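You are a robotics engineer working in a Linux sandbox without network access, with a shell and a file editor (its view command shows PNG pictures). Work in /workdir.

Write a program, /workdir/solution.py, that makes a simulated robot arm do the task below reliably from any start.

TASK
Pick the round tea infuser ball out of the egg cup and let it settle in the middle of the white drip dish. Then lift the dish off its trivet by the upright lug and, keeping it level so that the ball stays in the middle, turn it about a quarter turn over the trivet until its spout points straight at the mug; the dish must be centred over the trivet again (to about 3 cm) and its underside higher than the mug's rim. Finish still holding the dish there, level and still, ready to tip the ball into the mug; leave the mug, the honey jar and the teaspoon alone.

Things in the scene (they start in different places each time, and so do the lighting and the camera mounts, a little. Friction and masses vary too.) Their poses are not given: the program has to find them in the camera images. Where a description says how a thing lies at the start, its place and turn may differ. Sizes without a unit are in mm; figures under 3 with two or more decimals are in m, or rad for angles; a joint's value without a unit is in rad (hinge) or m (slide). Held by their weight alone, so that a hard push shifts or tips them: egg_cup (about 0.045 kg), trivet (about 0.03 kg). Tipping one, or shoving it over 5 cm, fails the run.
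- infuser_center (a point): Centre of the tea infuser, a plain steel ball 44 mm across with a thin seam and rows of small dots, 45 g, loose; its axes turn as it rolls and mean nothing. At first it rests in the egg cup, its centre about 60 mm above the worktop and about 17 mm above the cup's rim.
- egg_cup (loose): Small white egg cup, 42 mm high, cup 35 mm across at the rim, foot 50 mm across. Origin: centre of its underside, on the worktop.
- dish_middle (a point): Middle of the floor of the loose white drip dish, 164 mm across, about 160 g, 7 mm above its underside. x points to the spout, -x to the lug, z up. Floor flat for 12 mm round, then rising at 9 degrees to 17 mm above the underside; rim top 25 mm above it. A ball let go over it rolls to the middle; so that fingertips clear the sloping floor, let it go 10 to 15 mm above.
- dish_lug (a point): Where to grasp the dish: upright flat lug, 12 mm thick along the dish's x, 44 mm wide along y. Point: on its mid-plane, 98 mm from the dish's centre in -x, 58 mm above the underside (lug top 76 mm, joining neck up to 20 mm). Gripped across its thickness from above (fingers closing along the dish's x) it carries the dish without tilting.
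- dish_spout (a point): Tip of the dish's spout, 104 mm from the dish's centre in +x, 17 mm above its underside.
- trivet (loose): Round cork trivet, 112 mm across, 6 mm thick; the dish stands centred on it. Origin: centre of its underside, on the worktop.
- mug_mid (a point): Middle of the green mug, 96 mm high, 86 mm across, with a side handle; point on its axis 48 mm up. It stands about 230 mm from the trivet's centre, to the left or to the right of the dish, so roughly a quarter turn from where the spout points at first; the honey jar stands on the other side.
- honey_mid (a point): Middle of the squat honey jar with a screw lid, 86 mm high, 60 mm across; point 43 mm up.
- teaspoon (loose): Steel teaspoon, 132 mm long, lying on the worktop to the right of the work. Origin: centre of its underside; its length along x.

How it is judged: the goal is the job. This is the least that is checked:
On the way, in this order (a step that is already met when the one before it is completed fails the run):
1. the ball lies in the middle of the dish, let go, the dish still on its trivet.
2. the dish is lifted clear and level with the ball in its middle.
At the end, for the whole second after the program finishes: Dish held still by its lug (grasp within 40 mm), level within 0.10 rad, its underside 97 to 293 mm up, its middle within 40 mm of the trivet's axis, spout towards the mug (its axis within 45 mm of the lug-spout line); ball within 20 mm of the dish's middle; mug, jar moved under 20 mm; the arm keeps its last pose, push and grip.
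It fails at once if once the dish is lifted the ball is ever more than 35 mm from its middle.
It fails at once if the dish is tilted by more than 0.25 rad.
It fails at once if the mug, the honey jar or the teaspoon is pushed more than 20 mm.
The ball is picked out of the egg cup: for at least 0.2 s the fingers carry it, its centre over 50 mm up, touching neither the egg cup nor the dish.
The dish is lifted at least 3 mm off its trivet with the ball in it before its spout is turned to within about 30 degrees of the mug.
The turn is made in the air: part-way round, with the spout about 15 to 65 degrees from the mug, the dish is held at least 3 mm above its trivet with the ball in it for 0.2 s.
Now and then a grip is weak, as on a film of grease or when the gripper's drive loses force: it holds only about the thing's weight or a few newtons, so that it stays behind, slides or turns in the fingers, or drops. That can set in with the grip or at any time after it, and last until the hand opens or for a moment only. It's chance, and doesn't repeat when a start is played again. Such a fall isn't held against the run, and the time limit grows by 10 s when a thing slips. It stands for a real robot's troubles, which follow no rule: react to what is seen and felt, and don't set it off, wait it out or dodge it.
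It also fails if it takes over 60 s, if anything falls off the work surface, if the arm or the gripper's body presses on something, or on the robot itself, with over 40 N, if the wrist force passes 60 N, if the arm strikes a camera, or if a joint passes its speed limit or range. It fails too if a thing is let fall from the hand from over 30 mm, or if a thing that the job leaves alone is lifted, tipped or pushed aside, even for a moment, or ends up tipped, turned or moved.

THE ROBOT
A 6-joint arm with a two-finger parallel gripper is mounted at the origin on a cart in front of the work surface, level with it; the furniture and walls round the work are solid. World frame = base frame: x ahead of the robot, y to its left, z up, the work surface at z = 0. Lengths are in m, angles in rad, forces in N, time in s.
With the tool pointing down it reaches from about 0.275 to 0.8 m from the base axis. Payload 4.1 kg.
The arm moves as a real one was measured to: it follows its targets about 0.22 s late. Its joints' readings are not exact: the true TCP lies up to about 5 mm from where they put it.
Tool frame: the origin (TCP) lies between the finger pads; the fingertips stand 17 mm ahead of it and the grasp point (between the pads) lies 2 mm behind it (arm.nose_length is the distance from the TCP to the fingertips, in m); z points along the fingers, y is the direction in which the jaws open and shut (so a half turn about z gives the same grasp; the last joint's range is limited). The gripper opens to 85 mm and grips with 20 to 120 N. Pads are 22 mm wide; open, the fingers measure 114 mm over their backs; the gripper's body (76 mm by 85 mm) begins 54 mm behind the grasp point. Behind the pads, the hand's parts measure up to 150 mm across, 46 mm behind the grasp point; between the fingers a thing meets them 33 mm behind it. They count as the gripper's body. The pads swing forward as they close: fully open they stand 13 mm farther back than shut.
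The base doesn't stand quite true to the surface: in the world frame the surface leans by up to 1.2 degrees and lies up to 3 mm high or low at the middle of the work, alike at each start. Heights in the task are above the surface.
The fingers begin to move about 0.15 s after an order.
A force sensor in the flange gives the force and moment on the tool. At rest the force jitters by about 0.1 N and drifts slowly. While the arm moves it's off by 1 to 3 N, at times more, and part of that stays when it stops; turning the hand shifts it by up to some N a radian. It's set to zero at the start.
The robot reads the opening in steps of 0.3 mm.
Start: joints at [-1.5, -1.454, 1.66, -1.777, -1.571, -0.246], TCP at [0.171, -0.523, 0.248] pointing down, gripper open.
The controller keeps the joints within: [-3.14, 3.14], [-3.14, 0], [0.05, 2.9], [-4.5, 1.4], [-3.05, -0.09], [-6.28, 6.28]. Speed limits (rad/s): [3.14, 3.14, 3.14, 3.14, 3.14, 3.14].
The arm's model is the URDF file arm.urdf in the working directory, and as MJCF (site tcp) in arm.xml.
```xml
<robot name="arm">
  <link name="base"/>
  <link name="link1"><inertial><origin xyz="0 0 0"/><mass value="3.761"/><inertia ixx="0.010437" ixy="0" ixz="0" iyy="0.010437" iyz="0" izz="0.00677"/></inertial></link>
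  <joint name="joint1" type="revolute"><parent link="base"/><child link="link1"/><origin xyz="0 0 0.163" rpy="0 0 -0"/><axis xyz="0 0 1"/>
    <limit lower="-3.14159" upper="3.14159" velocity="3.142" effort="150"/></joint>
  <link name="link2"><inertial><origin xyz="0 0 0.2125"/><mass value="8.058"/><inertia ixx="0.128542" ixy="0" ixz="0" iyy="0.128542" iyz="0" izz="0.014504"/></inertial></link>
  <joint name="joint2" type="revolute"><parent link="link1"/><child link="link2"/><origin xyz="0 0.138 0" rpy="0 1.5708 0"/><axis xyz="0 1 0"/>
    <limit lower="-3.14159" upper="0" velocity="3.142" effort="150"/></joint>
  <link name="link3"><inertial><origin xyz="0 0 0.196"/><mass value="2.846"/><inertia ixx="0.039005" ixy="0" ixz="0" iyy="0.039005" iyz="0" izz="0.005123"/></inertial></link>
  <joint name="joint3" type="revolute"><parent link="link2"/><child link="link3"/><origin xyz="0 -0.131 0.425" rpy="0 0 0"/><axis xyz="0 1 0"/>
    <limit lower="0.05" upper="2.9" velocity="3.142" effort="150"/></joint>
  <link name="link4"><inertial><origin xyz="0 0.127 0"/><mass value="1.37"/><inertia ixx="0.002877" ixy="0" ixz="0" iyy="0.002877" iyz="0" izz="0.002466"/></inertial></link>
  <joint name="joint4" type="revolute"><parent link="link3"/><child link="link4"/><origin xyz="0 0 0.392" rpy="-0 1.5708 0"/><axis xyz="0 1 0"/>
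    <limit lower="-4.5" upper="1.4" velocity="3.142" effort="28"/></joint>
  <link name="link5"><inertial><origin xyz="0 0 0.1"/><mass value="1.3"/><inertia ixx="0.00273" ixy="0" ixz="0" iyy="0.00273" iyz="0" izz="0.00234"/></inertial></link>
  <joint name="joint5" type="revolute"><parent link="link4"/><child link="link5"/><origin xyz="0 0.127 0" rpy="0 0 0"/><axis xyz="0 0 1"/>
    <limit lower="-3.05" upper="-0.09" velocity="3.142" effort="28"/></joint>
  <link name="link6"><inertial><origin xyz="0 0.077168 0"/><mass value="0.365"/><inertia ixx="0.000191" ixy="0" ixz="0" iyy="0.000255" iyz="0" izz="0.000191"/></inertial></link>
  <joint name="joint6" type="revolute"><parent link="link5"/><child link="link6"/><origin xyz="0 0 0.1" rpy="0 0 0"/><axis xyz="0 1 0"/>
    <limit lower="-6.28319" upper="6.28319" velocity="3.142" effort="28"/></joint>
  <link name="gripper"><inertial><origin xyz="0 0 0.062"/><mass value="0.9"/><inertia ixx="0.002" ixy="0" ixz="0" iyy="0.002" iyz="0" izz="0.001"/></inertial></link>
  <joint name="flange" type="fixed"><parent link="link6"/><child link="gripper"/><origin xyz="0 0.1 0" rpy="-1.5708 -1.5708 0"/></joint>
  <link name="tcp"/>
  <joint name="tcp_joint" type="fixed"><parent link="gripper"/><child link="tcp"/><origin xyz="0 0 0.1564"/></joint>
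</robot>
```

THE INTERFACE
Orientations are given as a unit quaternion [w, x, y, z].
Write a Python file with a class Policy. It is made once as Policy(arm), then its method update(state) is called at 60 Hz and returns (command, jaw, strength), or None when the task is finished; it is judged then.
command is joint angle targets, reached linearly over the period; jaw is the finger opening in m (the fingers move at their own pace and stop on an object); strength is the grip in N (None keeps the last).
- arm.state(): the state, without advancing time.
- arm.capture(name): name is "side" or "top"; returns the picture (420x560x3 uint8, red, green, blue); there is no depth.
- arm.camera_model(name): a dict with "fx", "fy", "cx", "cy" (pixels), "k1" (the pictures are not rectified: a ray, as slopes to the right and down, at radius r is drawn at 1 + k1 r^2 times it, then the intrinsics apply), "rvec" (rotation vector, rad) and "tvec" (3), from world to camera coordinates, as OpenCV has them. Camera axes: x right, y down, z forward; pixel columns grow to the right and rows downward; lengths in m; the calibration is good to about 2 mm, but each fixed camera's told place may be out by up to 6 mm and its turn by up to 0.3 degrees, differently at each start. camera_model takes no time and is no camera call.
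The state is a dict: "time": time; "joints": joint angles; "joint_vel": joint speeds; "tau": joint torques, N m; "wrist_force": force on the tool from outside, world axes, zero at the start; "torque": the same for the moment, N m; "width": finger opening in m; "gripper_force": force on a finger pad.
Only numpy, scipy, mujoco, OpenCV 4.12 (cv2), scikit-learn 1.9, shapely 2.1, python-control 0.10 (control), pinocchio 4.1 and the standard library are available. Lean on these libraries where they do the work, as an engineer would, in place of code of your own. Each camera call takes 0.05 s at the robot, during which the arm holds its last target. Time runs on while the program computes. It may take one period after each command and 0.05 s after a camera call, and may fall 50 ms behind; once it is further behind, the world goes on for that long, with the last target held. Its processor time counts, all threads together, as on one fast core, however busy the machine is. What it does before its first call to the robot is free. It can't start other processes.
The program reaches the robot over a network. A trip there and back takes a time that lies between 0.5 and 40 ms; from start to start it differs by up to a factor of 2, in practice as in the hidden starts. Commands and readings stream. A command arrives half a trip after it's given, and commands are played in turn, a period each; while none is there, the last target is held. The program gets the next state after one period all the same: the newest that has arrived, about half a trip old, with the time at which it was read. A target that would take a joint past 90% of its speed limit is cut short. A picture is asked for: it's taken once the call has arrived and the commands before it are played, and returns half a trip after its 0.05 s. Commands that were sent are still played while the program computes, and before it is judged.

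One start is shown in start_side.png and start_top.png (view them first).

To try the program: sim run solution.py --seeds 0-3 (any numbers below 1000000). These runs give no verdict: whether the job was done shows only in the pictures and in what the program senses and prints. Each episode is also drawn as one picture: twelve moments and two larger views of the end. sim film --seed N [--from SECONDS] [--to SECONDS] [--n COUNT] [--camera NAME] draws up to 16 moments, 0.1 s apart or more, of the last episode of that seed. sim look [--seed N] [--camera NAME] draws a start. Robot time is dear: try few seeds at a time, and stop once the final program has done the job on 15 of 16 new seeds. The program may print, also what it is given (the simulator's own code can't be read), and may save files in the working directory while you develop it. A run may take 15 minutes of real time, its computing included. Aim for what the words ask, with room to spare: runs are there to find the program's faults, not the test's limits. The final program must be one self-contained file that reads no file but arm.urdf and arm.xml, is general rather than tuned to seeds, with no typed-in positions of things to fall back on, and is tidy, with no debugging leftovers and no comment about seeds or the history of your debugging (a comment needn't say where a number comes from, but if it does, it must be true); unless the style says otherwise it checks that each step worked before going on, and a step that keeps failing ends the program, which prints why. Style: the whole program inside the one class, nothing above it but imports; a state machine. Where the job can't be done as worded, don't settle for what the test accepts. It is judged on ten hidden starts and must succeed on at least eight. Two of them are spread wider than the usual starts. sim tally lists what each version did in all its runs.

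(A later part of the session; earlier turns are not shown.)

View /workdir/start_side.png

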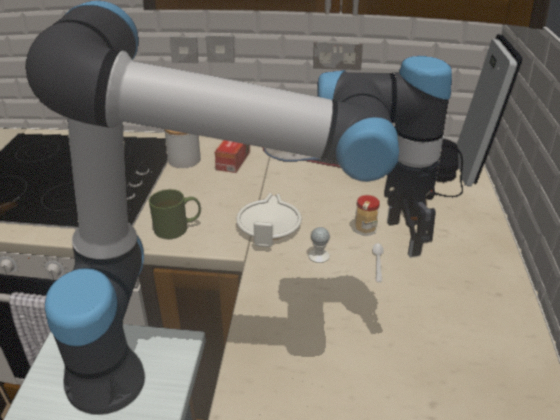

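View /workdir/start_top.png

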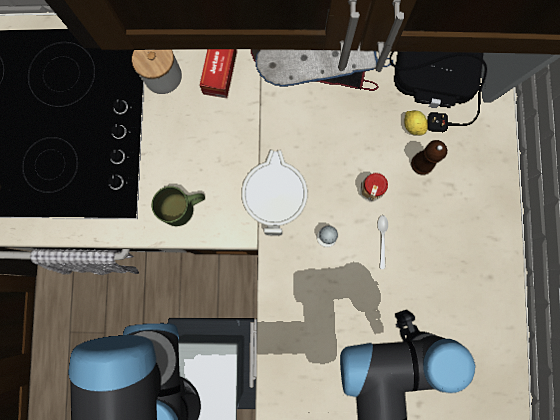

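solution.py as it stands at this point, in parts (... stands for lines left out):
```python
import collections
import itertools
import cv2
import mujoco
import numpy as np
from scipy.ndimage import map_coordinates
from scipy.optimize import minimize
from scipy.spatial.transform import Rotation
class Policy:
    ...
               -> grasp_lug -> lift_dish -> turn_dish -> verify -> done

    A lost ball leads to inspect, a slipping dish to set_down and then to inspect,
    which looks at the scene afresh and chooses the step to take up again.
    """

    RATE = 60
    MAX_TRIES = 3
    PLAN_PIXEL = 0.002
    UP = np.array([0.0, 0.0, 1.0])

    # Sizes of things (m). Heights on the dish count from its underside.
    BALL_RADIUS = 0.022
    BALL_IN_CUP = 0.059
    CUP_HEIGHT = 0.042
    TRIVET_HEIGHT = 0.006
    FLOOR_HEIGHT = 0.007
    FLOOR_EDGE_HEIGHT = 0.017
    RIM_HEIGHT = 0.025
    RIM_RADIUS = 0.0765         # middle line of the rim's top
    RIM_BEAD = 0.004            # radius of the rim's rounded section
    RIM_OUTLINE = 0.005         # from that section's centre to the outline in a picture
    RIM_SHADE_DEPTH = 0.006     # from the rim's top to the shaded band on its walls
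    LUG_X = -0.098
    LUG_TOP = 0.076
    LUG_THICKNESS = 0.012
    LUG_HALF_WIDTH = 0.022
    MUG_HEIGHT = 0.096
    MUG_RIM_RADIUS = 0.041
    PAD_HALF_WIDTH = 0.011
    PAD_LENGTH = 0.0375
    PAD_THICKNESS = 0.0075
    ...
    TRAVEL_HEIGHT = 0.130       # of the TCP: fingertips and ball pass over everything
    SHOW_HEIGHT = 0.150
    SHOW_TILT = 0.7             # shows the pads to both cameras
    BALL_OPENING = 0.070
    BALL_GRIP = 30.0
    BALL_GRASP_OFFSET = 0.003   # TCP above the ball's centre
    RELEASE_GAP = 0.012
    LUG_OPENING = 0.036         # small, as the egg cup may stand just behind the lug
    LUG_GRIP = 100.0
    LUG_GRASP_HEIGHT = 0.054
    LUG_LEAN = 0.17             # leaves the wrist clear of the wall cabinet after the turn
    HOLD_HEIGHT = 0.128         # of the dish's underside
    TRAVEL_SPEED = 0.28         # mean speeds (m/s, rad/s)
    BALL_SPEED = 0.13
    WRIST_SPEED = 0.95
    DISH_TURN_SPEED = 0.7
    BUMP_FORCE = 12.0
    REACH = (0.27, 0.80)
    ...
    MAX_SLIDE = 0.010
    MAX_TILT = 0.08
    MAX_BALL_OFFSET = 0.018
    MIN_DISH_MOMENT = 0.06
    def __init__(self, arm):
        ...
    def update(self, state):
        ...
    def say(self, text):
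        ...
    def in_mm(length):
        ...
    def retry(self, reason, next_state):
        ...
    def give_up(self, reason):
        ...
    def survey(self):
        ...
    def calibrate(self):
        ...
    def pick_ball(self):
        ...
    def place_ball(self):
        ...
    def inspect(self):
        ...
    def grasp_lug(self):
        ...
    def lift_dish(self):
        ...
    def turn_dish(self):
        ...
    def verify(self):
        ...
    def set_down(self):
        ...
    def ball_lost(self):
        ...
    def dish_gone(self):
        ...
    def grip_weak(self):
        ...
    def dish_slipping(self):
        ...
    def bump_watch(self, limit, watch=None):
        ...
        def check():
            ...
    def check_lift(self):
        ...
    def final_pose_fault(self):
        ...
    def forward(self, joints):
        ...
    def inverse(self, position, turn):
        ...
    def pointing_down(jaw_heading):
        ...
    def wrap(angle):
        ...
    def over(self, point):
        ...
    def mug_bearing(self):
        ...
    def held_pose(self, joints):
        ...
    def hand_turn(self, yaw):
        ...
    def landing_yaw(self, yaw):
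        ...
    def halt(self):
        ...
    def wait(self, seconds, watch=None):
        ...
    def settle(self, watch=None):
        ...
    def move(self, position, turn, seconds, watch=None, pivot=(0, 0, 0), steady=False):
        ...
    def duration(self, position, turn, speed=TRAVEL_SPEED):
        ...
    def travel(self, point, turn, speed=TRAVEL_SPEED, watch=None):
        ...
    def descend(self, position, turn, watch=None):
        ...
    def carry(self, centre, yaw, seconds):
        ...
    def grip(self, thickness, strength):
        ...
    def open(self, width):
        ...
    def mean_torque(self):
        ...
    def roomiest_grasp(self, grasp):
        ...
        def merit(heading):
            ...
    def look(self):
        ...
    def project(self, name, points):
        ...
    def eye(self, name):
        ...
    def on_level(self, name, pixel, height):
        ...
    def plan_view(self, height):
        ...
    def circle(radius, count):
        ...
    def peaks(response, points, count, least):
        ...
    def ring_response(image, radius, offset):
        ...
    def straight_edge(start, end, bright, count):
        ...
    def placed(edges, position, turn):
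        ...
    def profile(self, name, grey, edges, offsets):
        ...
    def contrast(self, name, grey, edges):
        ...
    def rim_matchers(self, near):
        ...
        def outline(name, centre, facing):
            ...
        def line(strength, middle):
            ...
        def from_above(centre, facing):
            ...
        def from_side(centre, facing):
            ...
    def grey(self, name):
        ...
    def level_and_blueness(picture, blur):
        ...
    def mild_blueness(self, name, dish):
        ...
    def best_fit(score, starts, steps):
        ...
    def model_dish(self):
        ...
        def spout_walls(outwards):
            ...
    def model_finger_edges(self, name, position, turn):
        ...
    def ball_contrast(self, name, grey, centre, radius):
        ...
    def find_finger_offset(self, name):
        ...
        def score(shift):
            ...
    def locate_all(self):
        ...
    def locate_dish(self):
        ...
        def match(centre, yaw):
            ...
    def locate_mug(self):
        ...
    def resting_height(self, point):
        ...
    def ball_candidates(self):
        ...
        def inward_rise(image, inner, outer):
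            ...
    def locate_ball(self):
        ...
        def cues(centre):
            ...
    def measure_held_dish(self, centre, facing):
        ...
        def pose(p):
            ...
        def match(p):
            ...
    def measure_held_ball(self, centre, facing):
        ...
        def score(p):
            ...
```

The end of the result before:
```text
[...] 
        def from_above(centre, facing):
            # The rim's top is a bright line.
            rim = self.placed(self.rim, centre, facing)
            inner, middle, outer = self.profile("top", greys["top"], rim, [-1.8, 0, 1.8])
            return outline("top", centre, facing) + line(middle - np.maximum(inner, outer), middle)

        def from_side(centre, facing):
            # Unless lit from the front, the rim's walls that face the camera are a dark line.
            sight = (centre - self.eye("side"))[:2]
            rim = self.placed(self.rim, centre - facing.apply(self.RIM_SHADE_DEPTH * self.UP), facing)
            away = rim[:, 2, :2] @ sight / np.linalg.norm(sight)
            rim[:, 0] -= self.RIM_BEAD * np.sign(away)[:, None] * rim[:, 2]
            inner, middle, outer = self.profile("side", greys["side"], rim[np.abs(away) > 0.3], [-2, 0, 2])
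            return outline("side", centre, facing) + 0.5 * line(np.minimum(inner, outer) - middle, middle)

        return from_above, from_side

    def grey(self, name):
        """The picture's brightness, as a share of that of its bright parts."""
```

```bash
cd /workdir && sed -i 's/^    MAX_TRIES = 3$/    MAX_TRIES = 4/' solution.py && md5sum solution.py && sim run solution.py --seeds 7002 2>&1 | tail -20
```

```text
0f704de3f86cca5b44e26bed629556de  solution.py
seed 7002: ran (27.18 s, 1.82 s of it while the program computed)
  peaks (forces smoothed over 0.04 s; joint_speed as a share of its limit): {'wrist_N': 2.91, 'joint_speed': 0.57}
  printed:
      2.8 s  calibrate: dish at [582, -177, 1] mm, heading 0.12 rad; ball at [461, -378, 54] mm; mug at [614, -394] mm
     15.0 s  inspect: dish at [582, -177, 1] mm, heading 0.12 rad; ball 3 mm from its middle
     25.3 s  verify: dish 129 mm up, slide -1 mm, 3 mm off the trivet's axis, tilt 0.036 rad; ball 9 mm from its middle
     25.9 s  verify: done, holding the dish with its spout towards the mug
seed 7002 drawn, picture: /workdir/pics/film_66_7002.png
1 run
```

```bash
cd /workdir && sim run solution.py --seeds 8000-8007 2>&1
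```

```text
seed 8000: ran (27.07 s, 1.78 s of it while the program computed)
  peaks (forces smoothed over 0.04 s; joint_speed as a share of its limit): {'wrist_N': 2.22, 'joint_speed': 0.57}
  printed:
      2.8 s  calibrate: dish at [567, -258, 0] mm, heading 0.12 rad; ball at [404, -270, 53] mm; mug at [560, 0] mm
     15.2 s  inspect: dish at [566, -258, 0] mm, heading 0.12 rad; ball 1 mm from its middle
     25.1 s  verify: dish 128 mm up, slide -1 mm, 1 mm off the trivet's axis, tilt 0.016 rad; ball 10 mm from its middle
     25.8 s  verify: done, holding the dish with its spout towards the mug
seed 8001: ran (27.72 s, 1.84 s of it while the program computed)
  peaks (forces smoothed over 0.04 s; joint_speed as a share of its limit): {'wrist_N': 2.3, 'joint_speed': 0.57}
  printed:
      2.8 s  calibrate: dish at [592, -206, -1] mm, heading 0.07 rad; ball at [415, -429, 52] mm; mug at [546, 50] mm
     15.4 s  inspect: dish at [592, -206, -2] mm, heading 0.07 rad; ball 3 mm from its middle
     25.8 s  verify: dish 129 mm up, slide -1 mm, 2 mm off the trivet's axis, tilt 0.013 rad; ball 11 mm from its middle
     26.4 s  verify: done, holding the dish with its spout towards the mug
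seed 8002: ran (26.6 s, 1.89 s of it while the program computed)
  peaks (forces smoothed over 0.04 s; joint_speed as a share of its limit): {'wrist_N': 2.94, 'joint_speed': 0.52}
  printed:
      2.7 s  calibrate: dish at [514, -278, -1] mm, heading -0.25 rad; ball at [328, -389, 52] mm; mug at [434, -470] mm
     14.4 s  inspect: dish at [513, -278, -1] mm, heading -0.25 rad; ball 2 mm from its middle
     24.7 s  verify: dish 129 mm up, slide -1 mm, 4 mm off the trivet's axis, tilt 0.030 rad; ball 10 mm from its middle
     25.3 s  verify: done, holding the dish with its spout towards the mug
seed 8003: ran (25.36 s, 1.82 s of it while the program computed)
  peaks (forces smoothed over 0.04 s; joint_speed as a share of its limit): {'wrist_N': 2.44, 'joint_speed': 0.56}
  printed:
      2.8 s  calibrate: dish at [510, -319, -1] mm, heading -0.30 rad; ball at [421, -407, 52] mm; mug at [450, -526] mm
     13.5 s  inspect: dish at [510, -319, -1] mm, heading -0.30 rad; ball 1 mm from its middle
     23.4 s  verify: dish 130 mm up, slide -2 mm, 2 mm off the trivet's axis, tilt 0.020 rad; ball 11 mm from its middle
     24.1 s  verify: done, holding the dish with its spout towards the mug
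seed 8004: ran (26.08 s, 1.9 s of it while the program computed)
  peaks (forces smoothed over 0.04 s; joint_speed as a share of its limit): {'wrist_N': 2.25, 'joint_speed': 0.53}
  printed:
      2.8 s  calibrate: dish at [545, -218, -3] mm, heading -0.28 rad; ball at [428, -279, 50] mm; mug at [488, -432] mm
     13.9 s  inspect: dish at [545, -218, -3] mm, heading -0.28 rad; ball 2 mm from its middle
     24.1 s  verify: dish 130 mm up, slide -2 mm, 4 mm off the trivet's axis, tilt 0.035 rad; ball 9 mm from its middle
     24.8 s  verify: done, holding the dish with its spout towards the mug
seed 8005: ran (28.03 s, 1.82 s of it while the program computed)
  peaks (forces smoothed over 0.04 s; joint_speed as a share of its limit): {'wrist_N': 2.76, 'joint_speed': 0.58}
  printed:
      2.8 s  calibrate: dish at [608, -182, 0] mm, heading 0.15 rad; ball at [371, -338, 53] mm; mug at [546, 50] mm
     15.6 s  inspect: dish at [608, -182, 0] mm, heading 0.15 rad; ball 2 mm from its middle
     26.1 s  verify: dish 128 mm up, slide 0 mm, 2 mm off the trivet's axis, tilt 0.008 rad; ball 9 mm from its middle
     26.7 s  verify: done, holding the dish with its spout towards the mug
seed 8006: ran (26.32 s, 1.87 s of it while the program computed)
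  peaks (forces smoothed over 0.04 s; joint_speed as a share of its limit): {'wrist_N': 2.31, 'joint_speed': 0.52}
  printed:
      2.8 s  calibrate: dish at [548, -235, 1] mm, heading -0.06 rad; ball at [410, -363, 54] mm; mug at [538, -448] mm
     14.3 s  inspect: dish at [548, -235, 1] mm, heading -0.06 rad; ball 1 mm from its middle
     24.4 s  verify: dish 129 mm up, slide -1 mm, 2 mm off the trivet's axis, tilt 0.035 rad; ball 11 mm from its middle
     25.0 s  verify: done, holding the dish with its spout towards the mug
seed 8007: ran (26.08 s, 1.87 s of it while the program computed)
  peaks (forces smoothed over 0.04 s; joint_speed as a share of its limit): {'wrist_N': 2.55, 'joint_speed': 0.59}
  printed:
      2.8 s  calibrate: dish at [518, -299, -7] mm, heading -0.05 rad; ball at [311, -291, 46] mm; mug at [538, -56] mm
     14.3 s  inspect: dish at [518, -299, -7] mm, heading -0.05 rad; ball 3 mm from its middle
     24.1 s  verify: dish 130 mm up, slide -2 mm, 4 mm off the trivet's axis, tilt 0.016 rad; ball 9 mm from its middle
     24.8 s  verify: done, holding the dish with its spout towards the mug
seed 8000 drawn, picture: /workdir/pics/film_74_8000.png
seed 8001 drawn, picture: /workdir/pics/film_74_8001.png
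seed 8002 drawn, picture: /workdir/pics/film_74_8002.png
seed 8003 drawn, picture: /workdir/pics/film_74_8003.png
seed 8004 drawn, picture: /workdir/pics/film_74_8004.png
seed 8005 drawn, picture: /workdir/pics/film_74_8005.png
seed 8006 drawn, picture: /workdir/pics/film_74_8006.png
seed 8007 drawn, picture: /workdir/pics/film_74_8007.png
8 run
```

```bash
cd /workdir && sim run solution.py --seeds 8008-8015 2>&1
```

```text
seed 8008: ran (26.11 s, 1.97 s of it while the program computed)
  peaks (forces smoothed over 0.04 s; joint_speed as a share of its limit): {'wrist_N': 2.27, 'joint_speed': 0.56}
  printed:
      2.8 s  calibrate: dish at [493, -284, 0] mm, heading 0.12 rad; ball at [337, -361, 53] mm; mug at [530, -502] mm
     14.3 s  inspect: dish at [493, -284, 0] mm, heading 0.12 rad; ball 1 mm from its middle
     24.1 s  verify: dish 129 mm up, slide -2 mm, 2 mm off the trivet's axis, tilt 0.036 rad; ball 9 mm from its middle
     24.8 s  verify: done, holding the dish with its spout towards the mug
seed 8009: ran (25.47 s, 1.77 s of it while the program computed)
  peaks (forces smoothed over 0.04 s; joint_speed as a share of its limit): {'wrist_N': 2.9, 'joint_speed': 0.52}
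  printed:
      2.7 s  calibrate: dish at [495, -234, -2] mm, heading -0.10 rad; ball at [436, -358, 51] mm; mug at [560, 4] mm
     13.6 s  inspect: dish at [495, -234, -2] mm, heading -0.10 rad; ball 2 mm from its middle
     23.4 s  verify: dish 128 mm up, slide 0 mm, 2 mm off the trivet's axis, tilt 0.006 rad; ball 10 mm from its middle
     24.2 s  verify: done, holding the dish with its spout towards the mug
seed 8010: ran (27.07 s, 2.08 s of it while the program computed)
  peaks (forces smoothed over 0.04 s; joint_speed as a share of its limit): {'wrist_N': 2.52, 'joint_speed': 0.57}
  printed:
      2.9 s  calibrate: dish at [534, -174, 1] mm, heading 0.40 rad; ball at [429, -382, 54] mm; mug at [624, -364] mm
     15.0 s  inspect: dish at [534, -174, 1] mm, heading 0.40 rad; ball 1 mm from its middle
     25.1 s  verify: dish 130 mm up, slide -2 mm, 3 mm off the trivet's axis, tilt 0.033 rad; ball 10 mm from its middle
     25.8 s  verify: done, holding the dish with its spout towards the mug
seed 8011: ran (27.04 s, 1.9 s of it while the program computed)
  peaks (forces smoothed over 0.04 s; joint_speed as a share of its limit): {'wrist_N': 2.15, 'joint_speed': 0.51}
  printed:
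      2.9 s  calibrate: dish at [543, -186, 0] mm, heading 0.40 rad; ball at [442, -379, 53] mm; mug at [588, -392] mm
     14.8 s  inspect: dish at [543, -186, 0] mm, heading 0.40 rad; ball 3 mm from its middle
     25.2 s  verify: dish 129 mm up, slide -1 mm, 3 mm off the trivet's axis, tilt 0.035 rad; ball 10 mm from its middle
     25.7 s  verify: done, holding the dish with its spout towards the mug
seed 8012: ran (26.61 s, 1.92 s of it while the program computed)
  peaks (forces smoothed over 0.04 s; joint_speed as a share of its limit): {'wrist_N': 2.93, 'joint_speed': 0.52}
  printed:
      2.8 s  calibrate: dish at [532, -181, 0] mm, heading -0.43 rad; ball at [381, -254, 53] mm; mug at [452, -378] mm
     14.3 s  inspect: dish at [532, -181, 0] mm, heading -0.43 rad; ball 2 mm from its middle
     24.7 s  verify: dish 130 mm up, slide -2 mm, 3 mm off the trivet's axis, tilt 0.012 rad; ball 11 mm from its middle
     25.3 s  verify: done, holding the dish with its spout towards the mug
seed 8013: ran (33.43 s, 2.58 s of it while the program computed)
  peaks (forces smoothed over 0.04 s; joint_speed as a share of its limit): {'wrist_N': 1.99, 'joint_speed': 0.5}
  printed:
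      2.7 s  calibrate: dish at [523, -253, -1] mm, heading 0.04 rad; ball at [434, -381, 52] mm; mug at [502, -464] mm
      6.9 s  pick_ball: the grip is weak; going to inspect
     10.1 s  inspect: dish at [523, -253, -1] mm, heading 0.04 rad; ball 155 mm from its middle
     10.1 s  inspect: the ball isn't in the middle of the dish; going to pick_ball
     21.4 s  inspect: dish at [523, -253, -1] mm, heading 0.04 rad; ball 2 mm from its middle
     31.6 s  verify: dish 130 mm up, slide -2 mm, 2 mm off the trivet's axis, tilt 0.023 rad; ball 10 mm from its middle
     32.1 s  verify: done, holding the dish with its spout towards the mug
seed 8014: ran (33.12 s, 2.64 s of it while the program computed)
  peaks (forces smoothed over 0.04 s; joint_speed as a share of its limit): {'wrist_N': 2.71, 'joint_speed': 0.52}
  printed:
      2.8 s  calibrate: dish at [524, -247, 0] mm, heading 0.11 rad; ball at [393, -379, 53] mm; mug at [528, 4] mm
      6.9 s  pick_ball: the grip is weak; going to inspect
      9.9 s  inspect: dish at [524, -247, 0] mm, heading 0.11 rad; ball 186 mm from its middle
      9.9 s  inspect: the ball isn't in the middle of the dish; going to pick_ball
     21.3 s  inspect: dish at [524, -247, 0] mm, heading 0.11 rad; ball 2 mm from its middle
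     31.2 s  verify: dish 128 mm up, slide 0 mm, 2 mm off the trivet's axis, tilt 0.005 rad; ball 10 mm from its middle
     31.8 s  verify: done, holding the dish with its spout towards the mug
seed 8015: ran (26.49 s, 2.35 s of it while the program computed)
  peaks (forces smoothed over 0.04 s; joint_speed as a share of its limit): {'wrist_N': 1.9, 'joint_speed': 0.57}
  printed:
      2.7 s  calibrate: dish at [502, -318, -1] mm, heading -0.24 rad; ball at [273, -329, 52] mm; mug at [592, -88] mm
     14.9 s  inspect: dish at [502, -318, -1] mm, heading -0.24 rad; ball 1 mm from its middle
     24.6 s  verify: dish 129 mm up, slide -1 mm, 1 mm off the trivet's axis, tilt 0.008 rad; ball 11 mm from its middle
     25.2 s  verify: done, holding the dish with its spout towards the mug
seed 8008 drawn, picture: /workdir/pics/film_82_8008.png
seed 8009 drawn, picture: /workdir/pics/film_82_8009.png
seed 8010 drawn, picture: /workdir/pics/film_82_8010.png
seed 8011 drawn, picture: /workdir/pics/film_82_8011.png
seed 8012 drawn, picture: /workdir/pics/film_82_8012.png
seed 8013 drawn, picture: /workdir/pics/film_82_8013.png
seed 8014 drawn, picture: /workdir/pics/film_82_8014.png
seed 8015 drawn, picture: /workdir/pics/film_82_8015.png
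8 run
```

```bash
cd /workdir && python3 -c "
import cv2,glob,numpy as np
fs=sorted(glob.glob('pics/film_74_80*.png'))+sorted(glob.glob('pics/film_82_80*.png'))
t=[]
for f in fs:
    im=cv2.imread(f)[675:]
    a=np.hstack([im[90:330,110:460],im[90:330,720:1070]]).copy()
    cv2.putText(a,f[-8:-4],(4,20),0,0.7,(0,255,255),2); t.append(a)
for k in range(2):
    s=t[8*k:8*k+8]
    cv2.imwrite(f'pics/ends{k}.png',np.vstack([np.hstack(s[i:i+2]) for i in range(0,8,2)]))
"; sim tally | tail -3; grep -n -i -E "seed|debug|todo|open\(.*['\"]|imwrite" solution.py; md5sum solution.py
```

View /workdir/pics/ends0.png

View /workdir/pics/ends1.png

```text
version 16, dev.py: 1 runs, on seeds 6003; peak wrist force 2 N, highest fall 6 mm, largest shift of a thing to be left alone 0 mm
version 17, solution.py: 8 runs, on seeds 7000-7007; peak wrist force 16 N, highest fall 6 mm, largest shift of a thing to be left alone 4 mm
version 18, solution.py as it stands: 17 runs, on seeds 7002,8000-8015; peak wrist force 3 N, highest fall 7 mm, largest shift of a thing to be left alone 2 mm
0f704de3f86cca5b44e26bed629556de  solution.py
```

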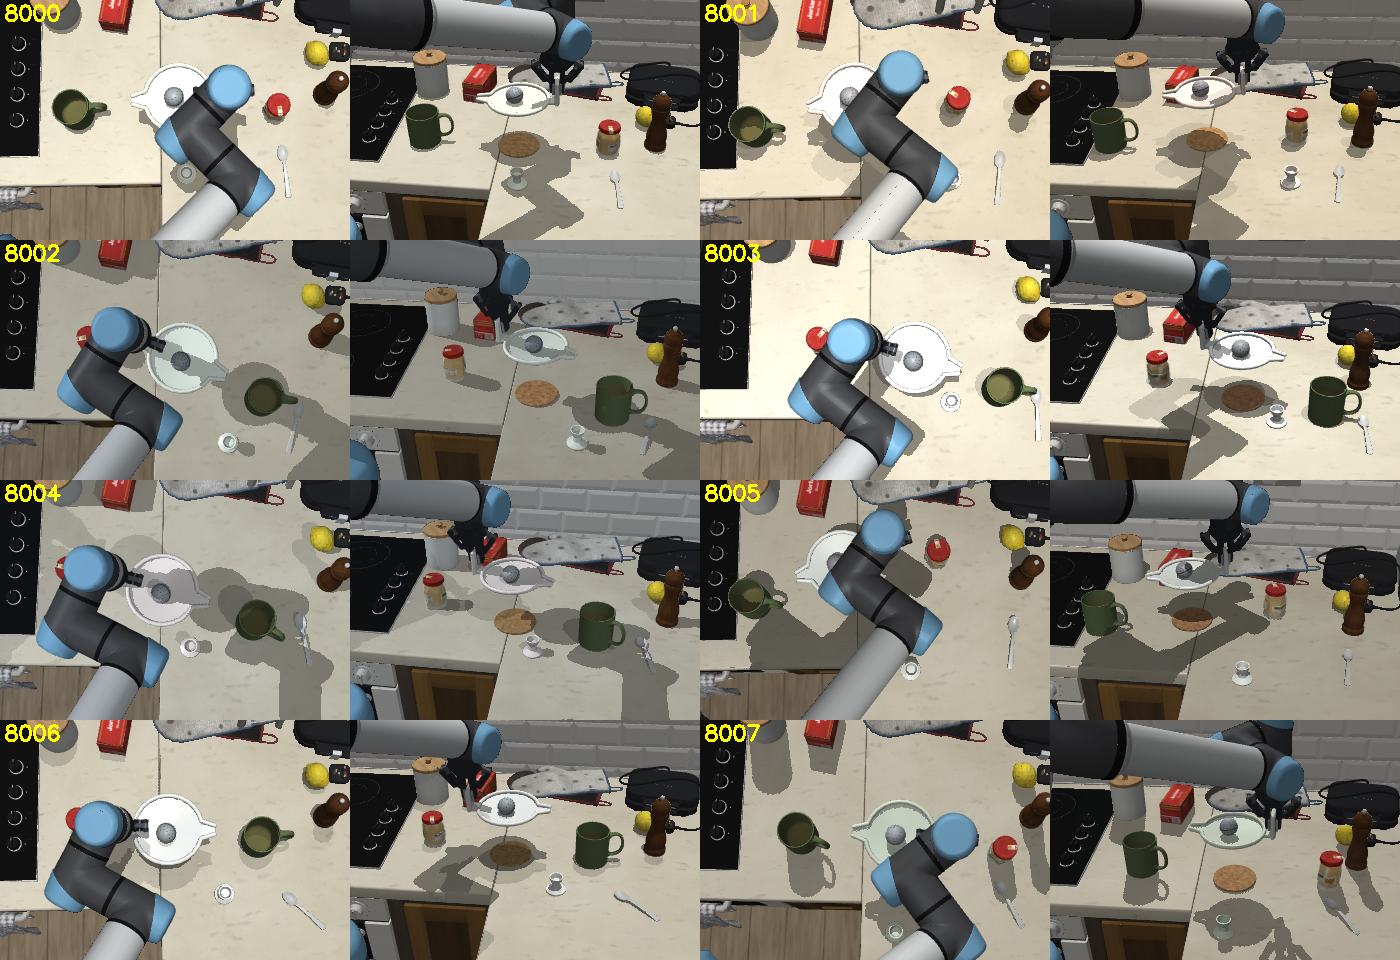

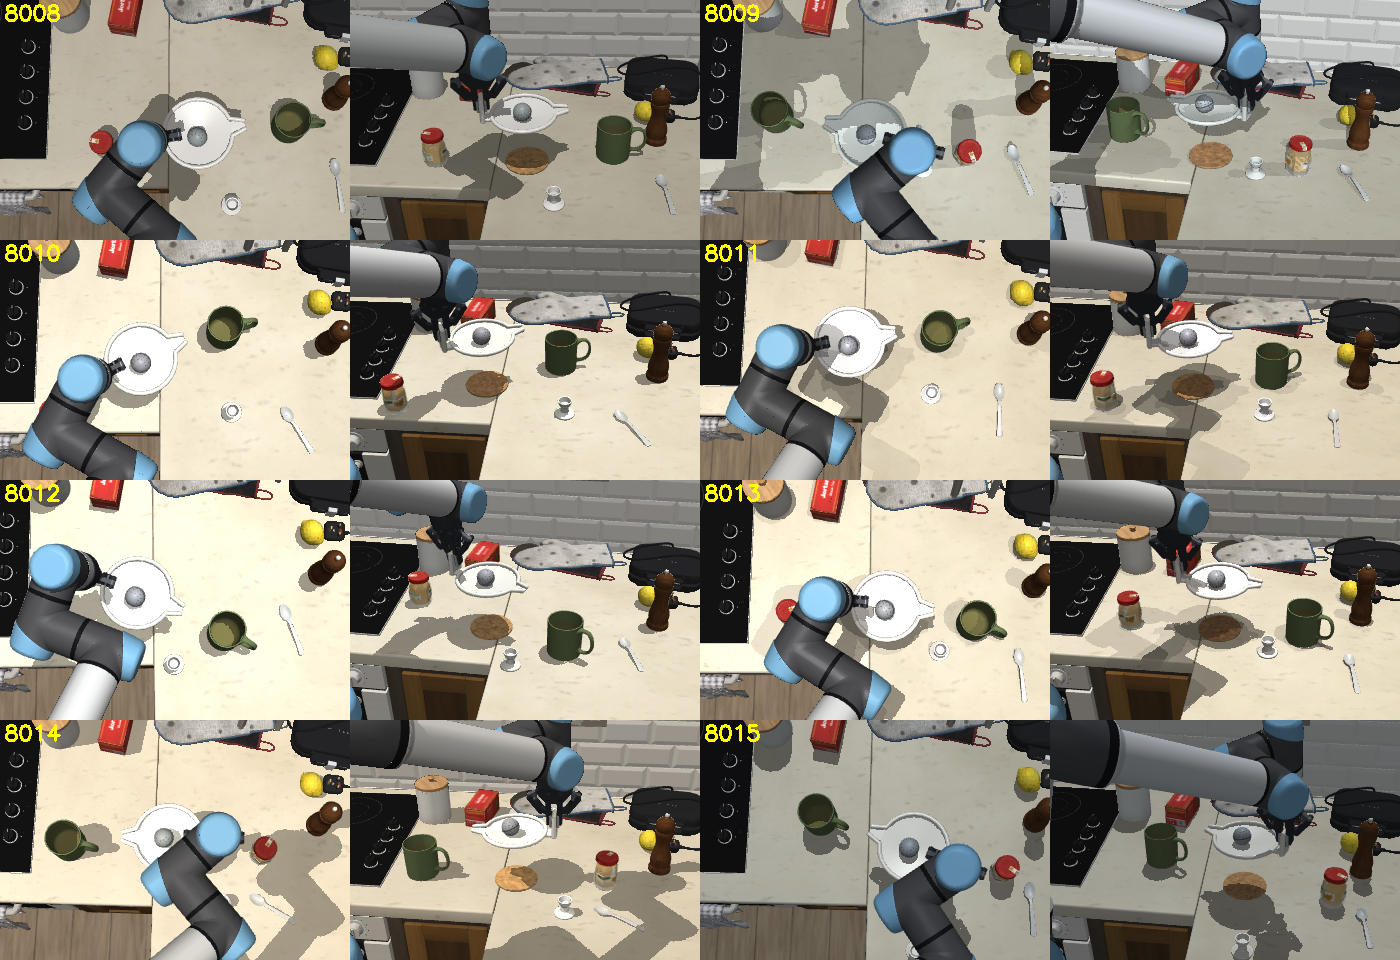

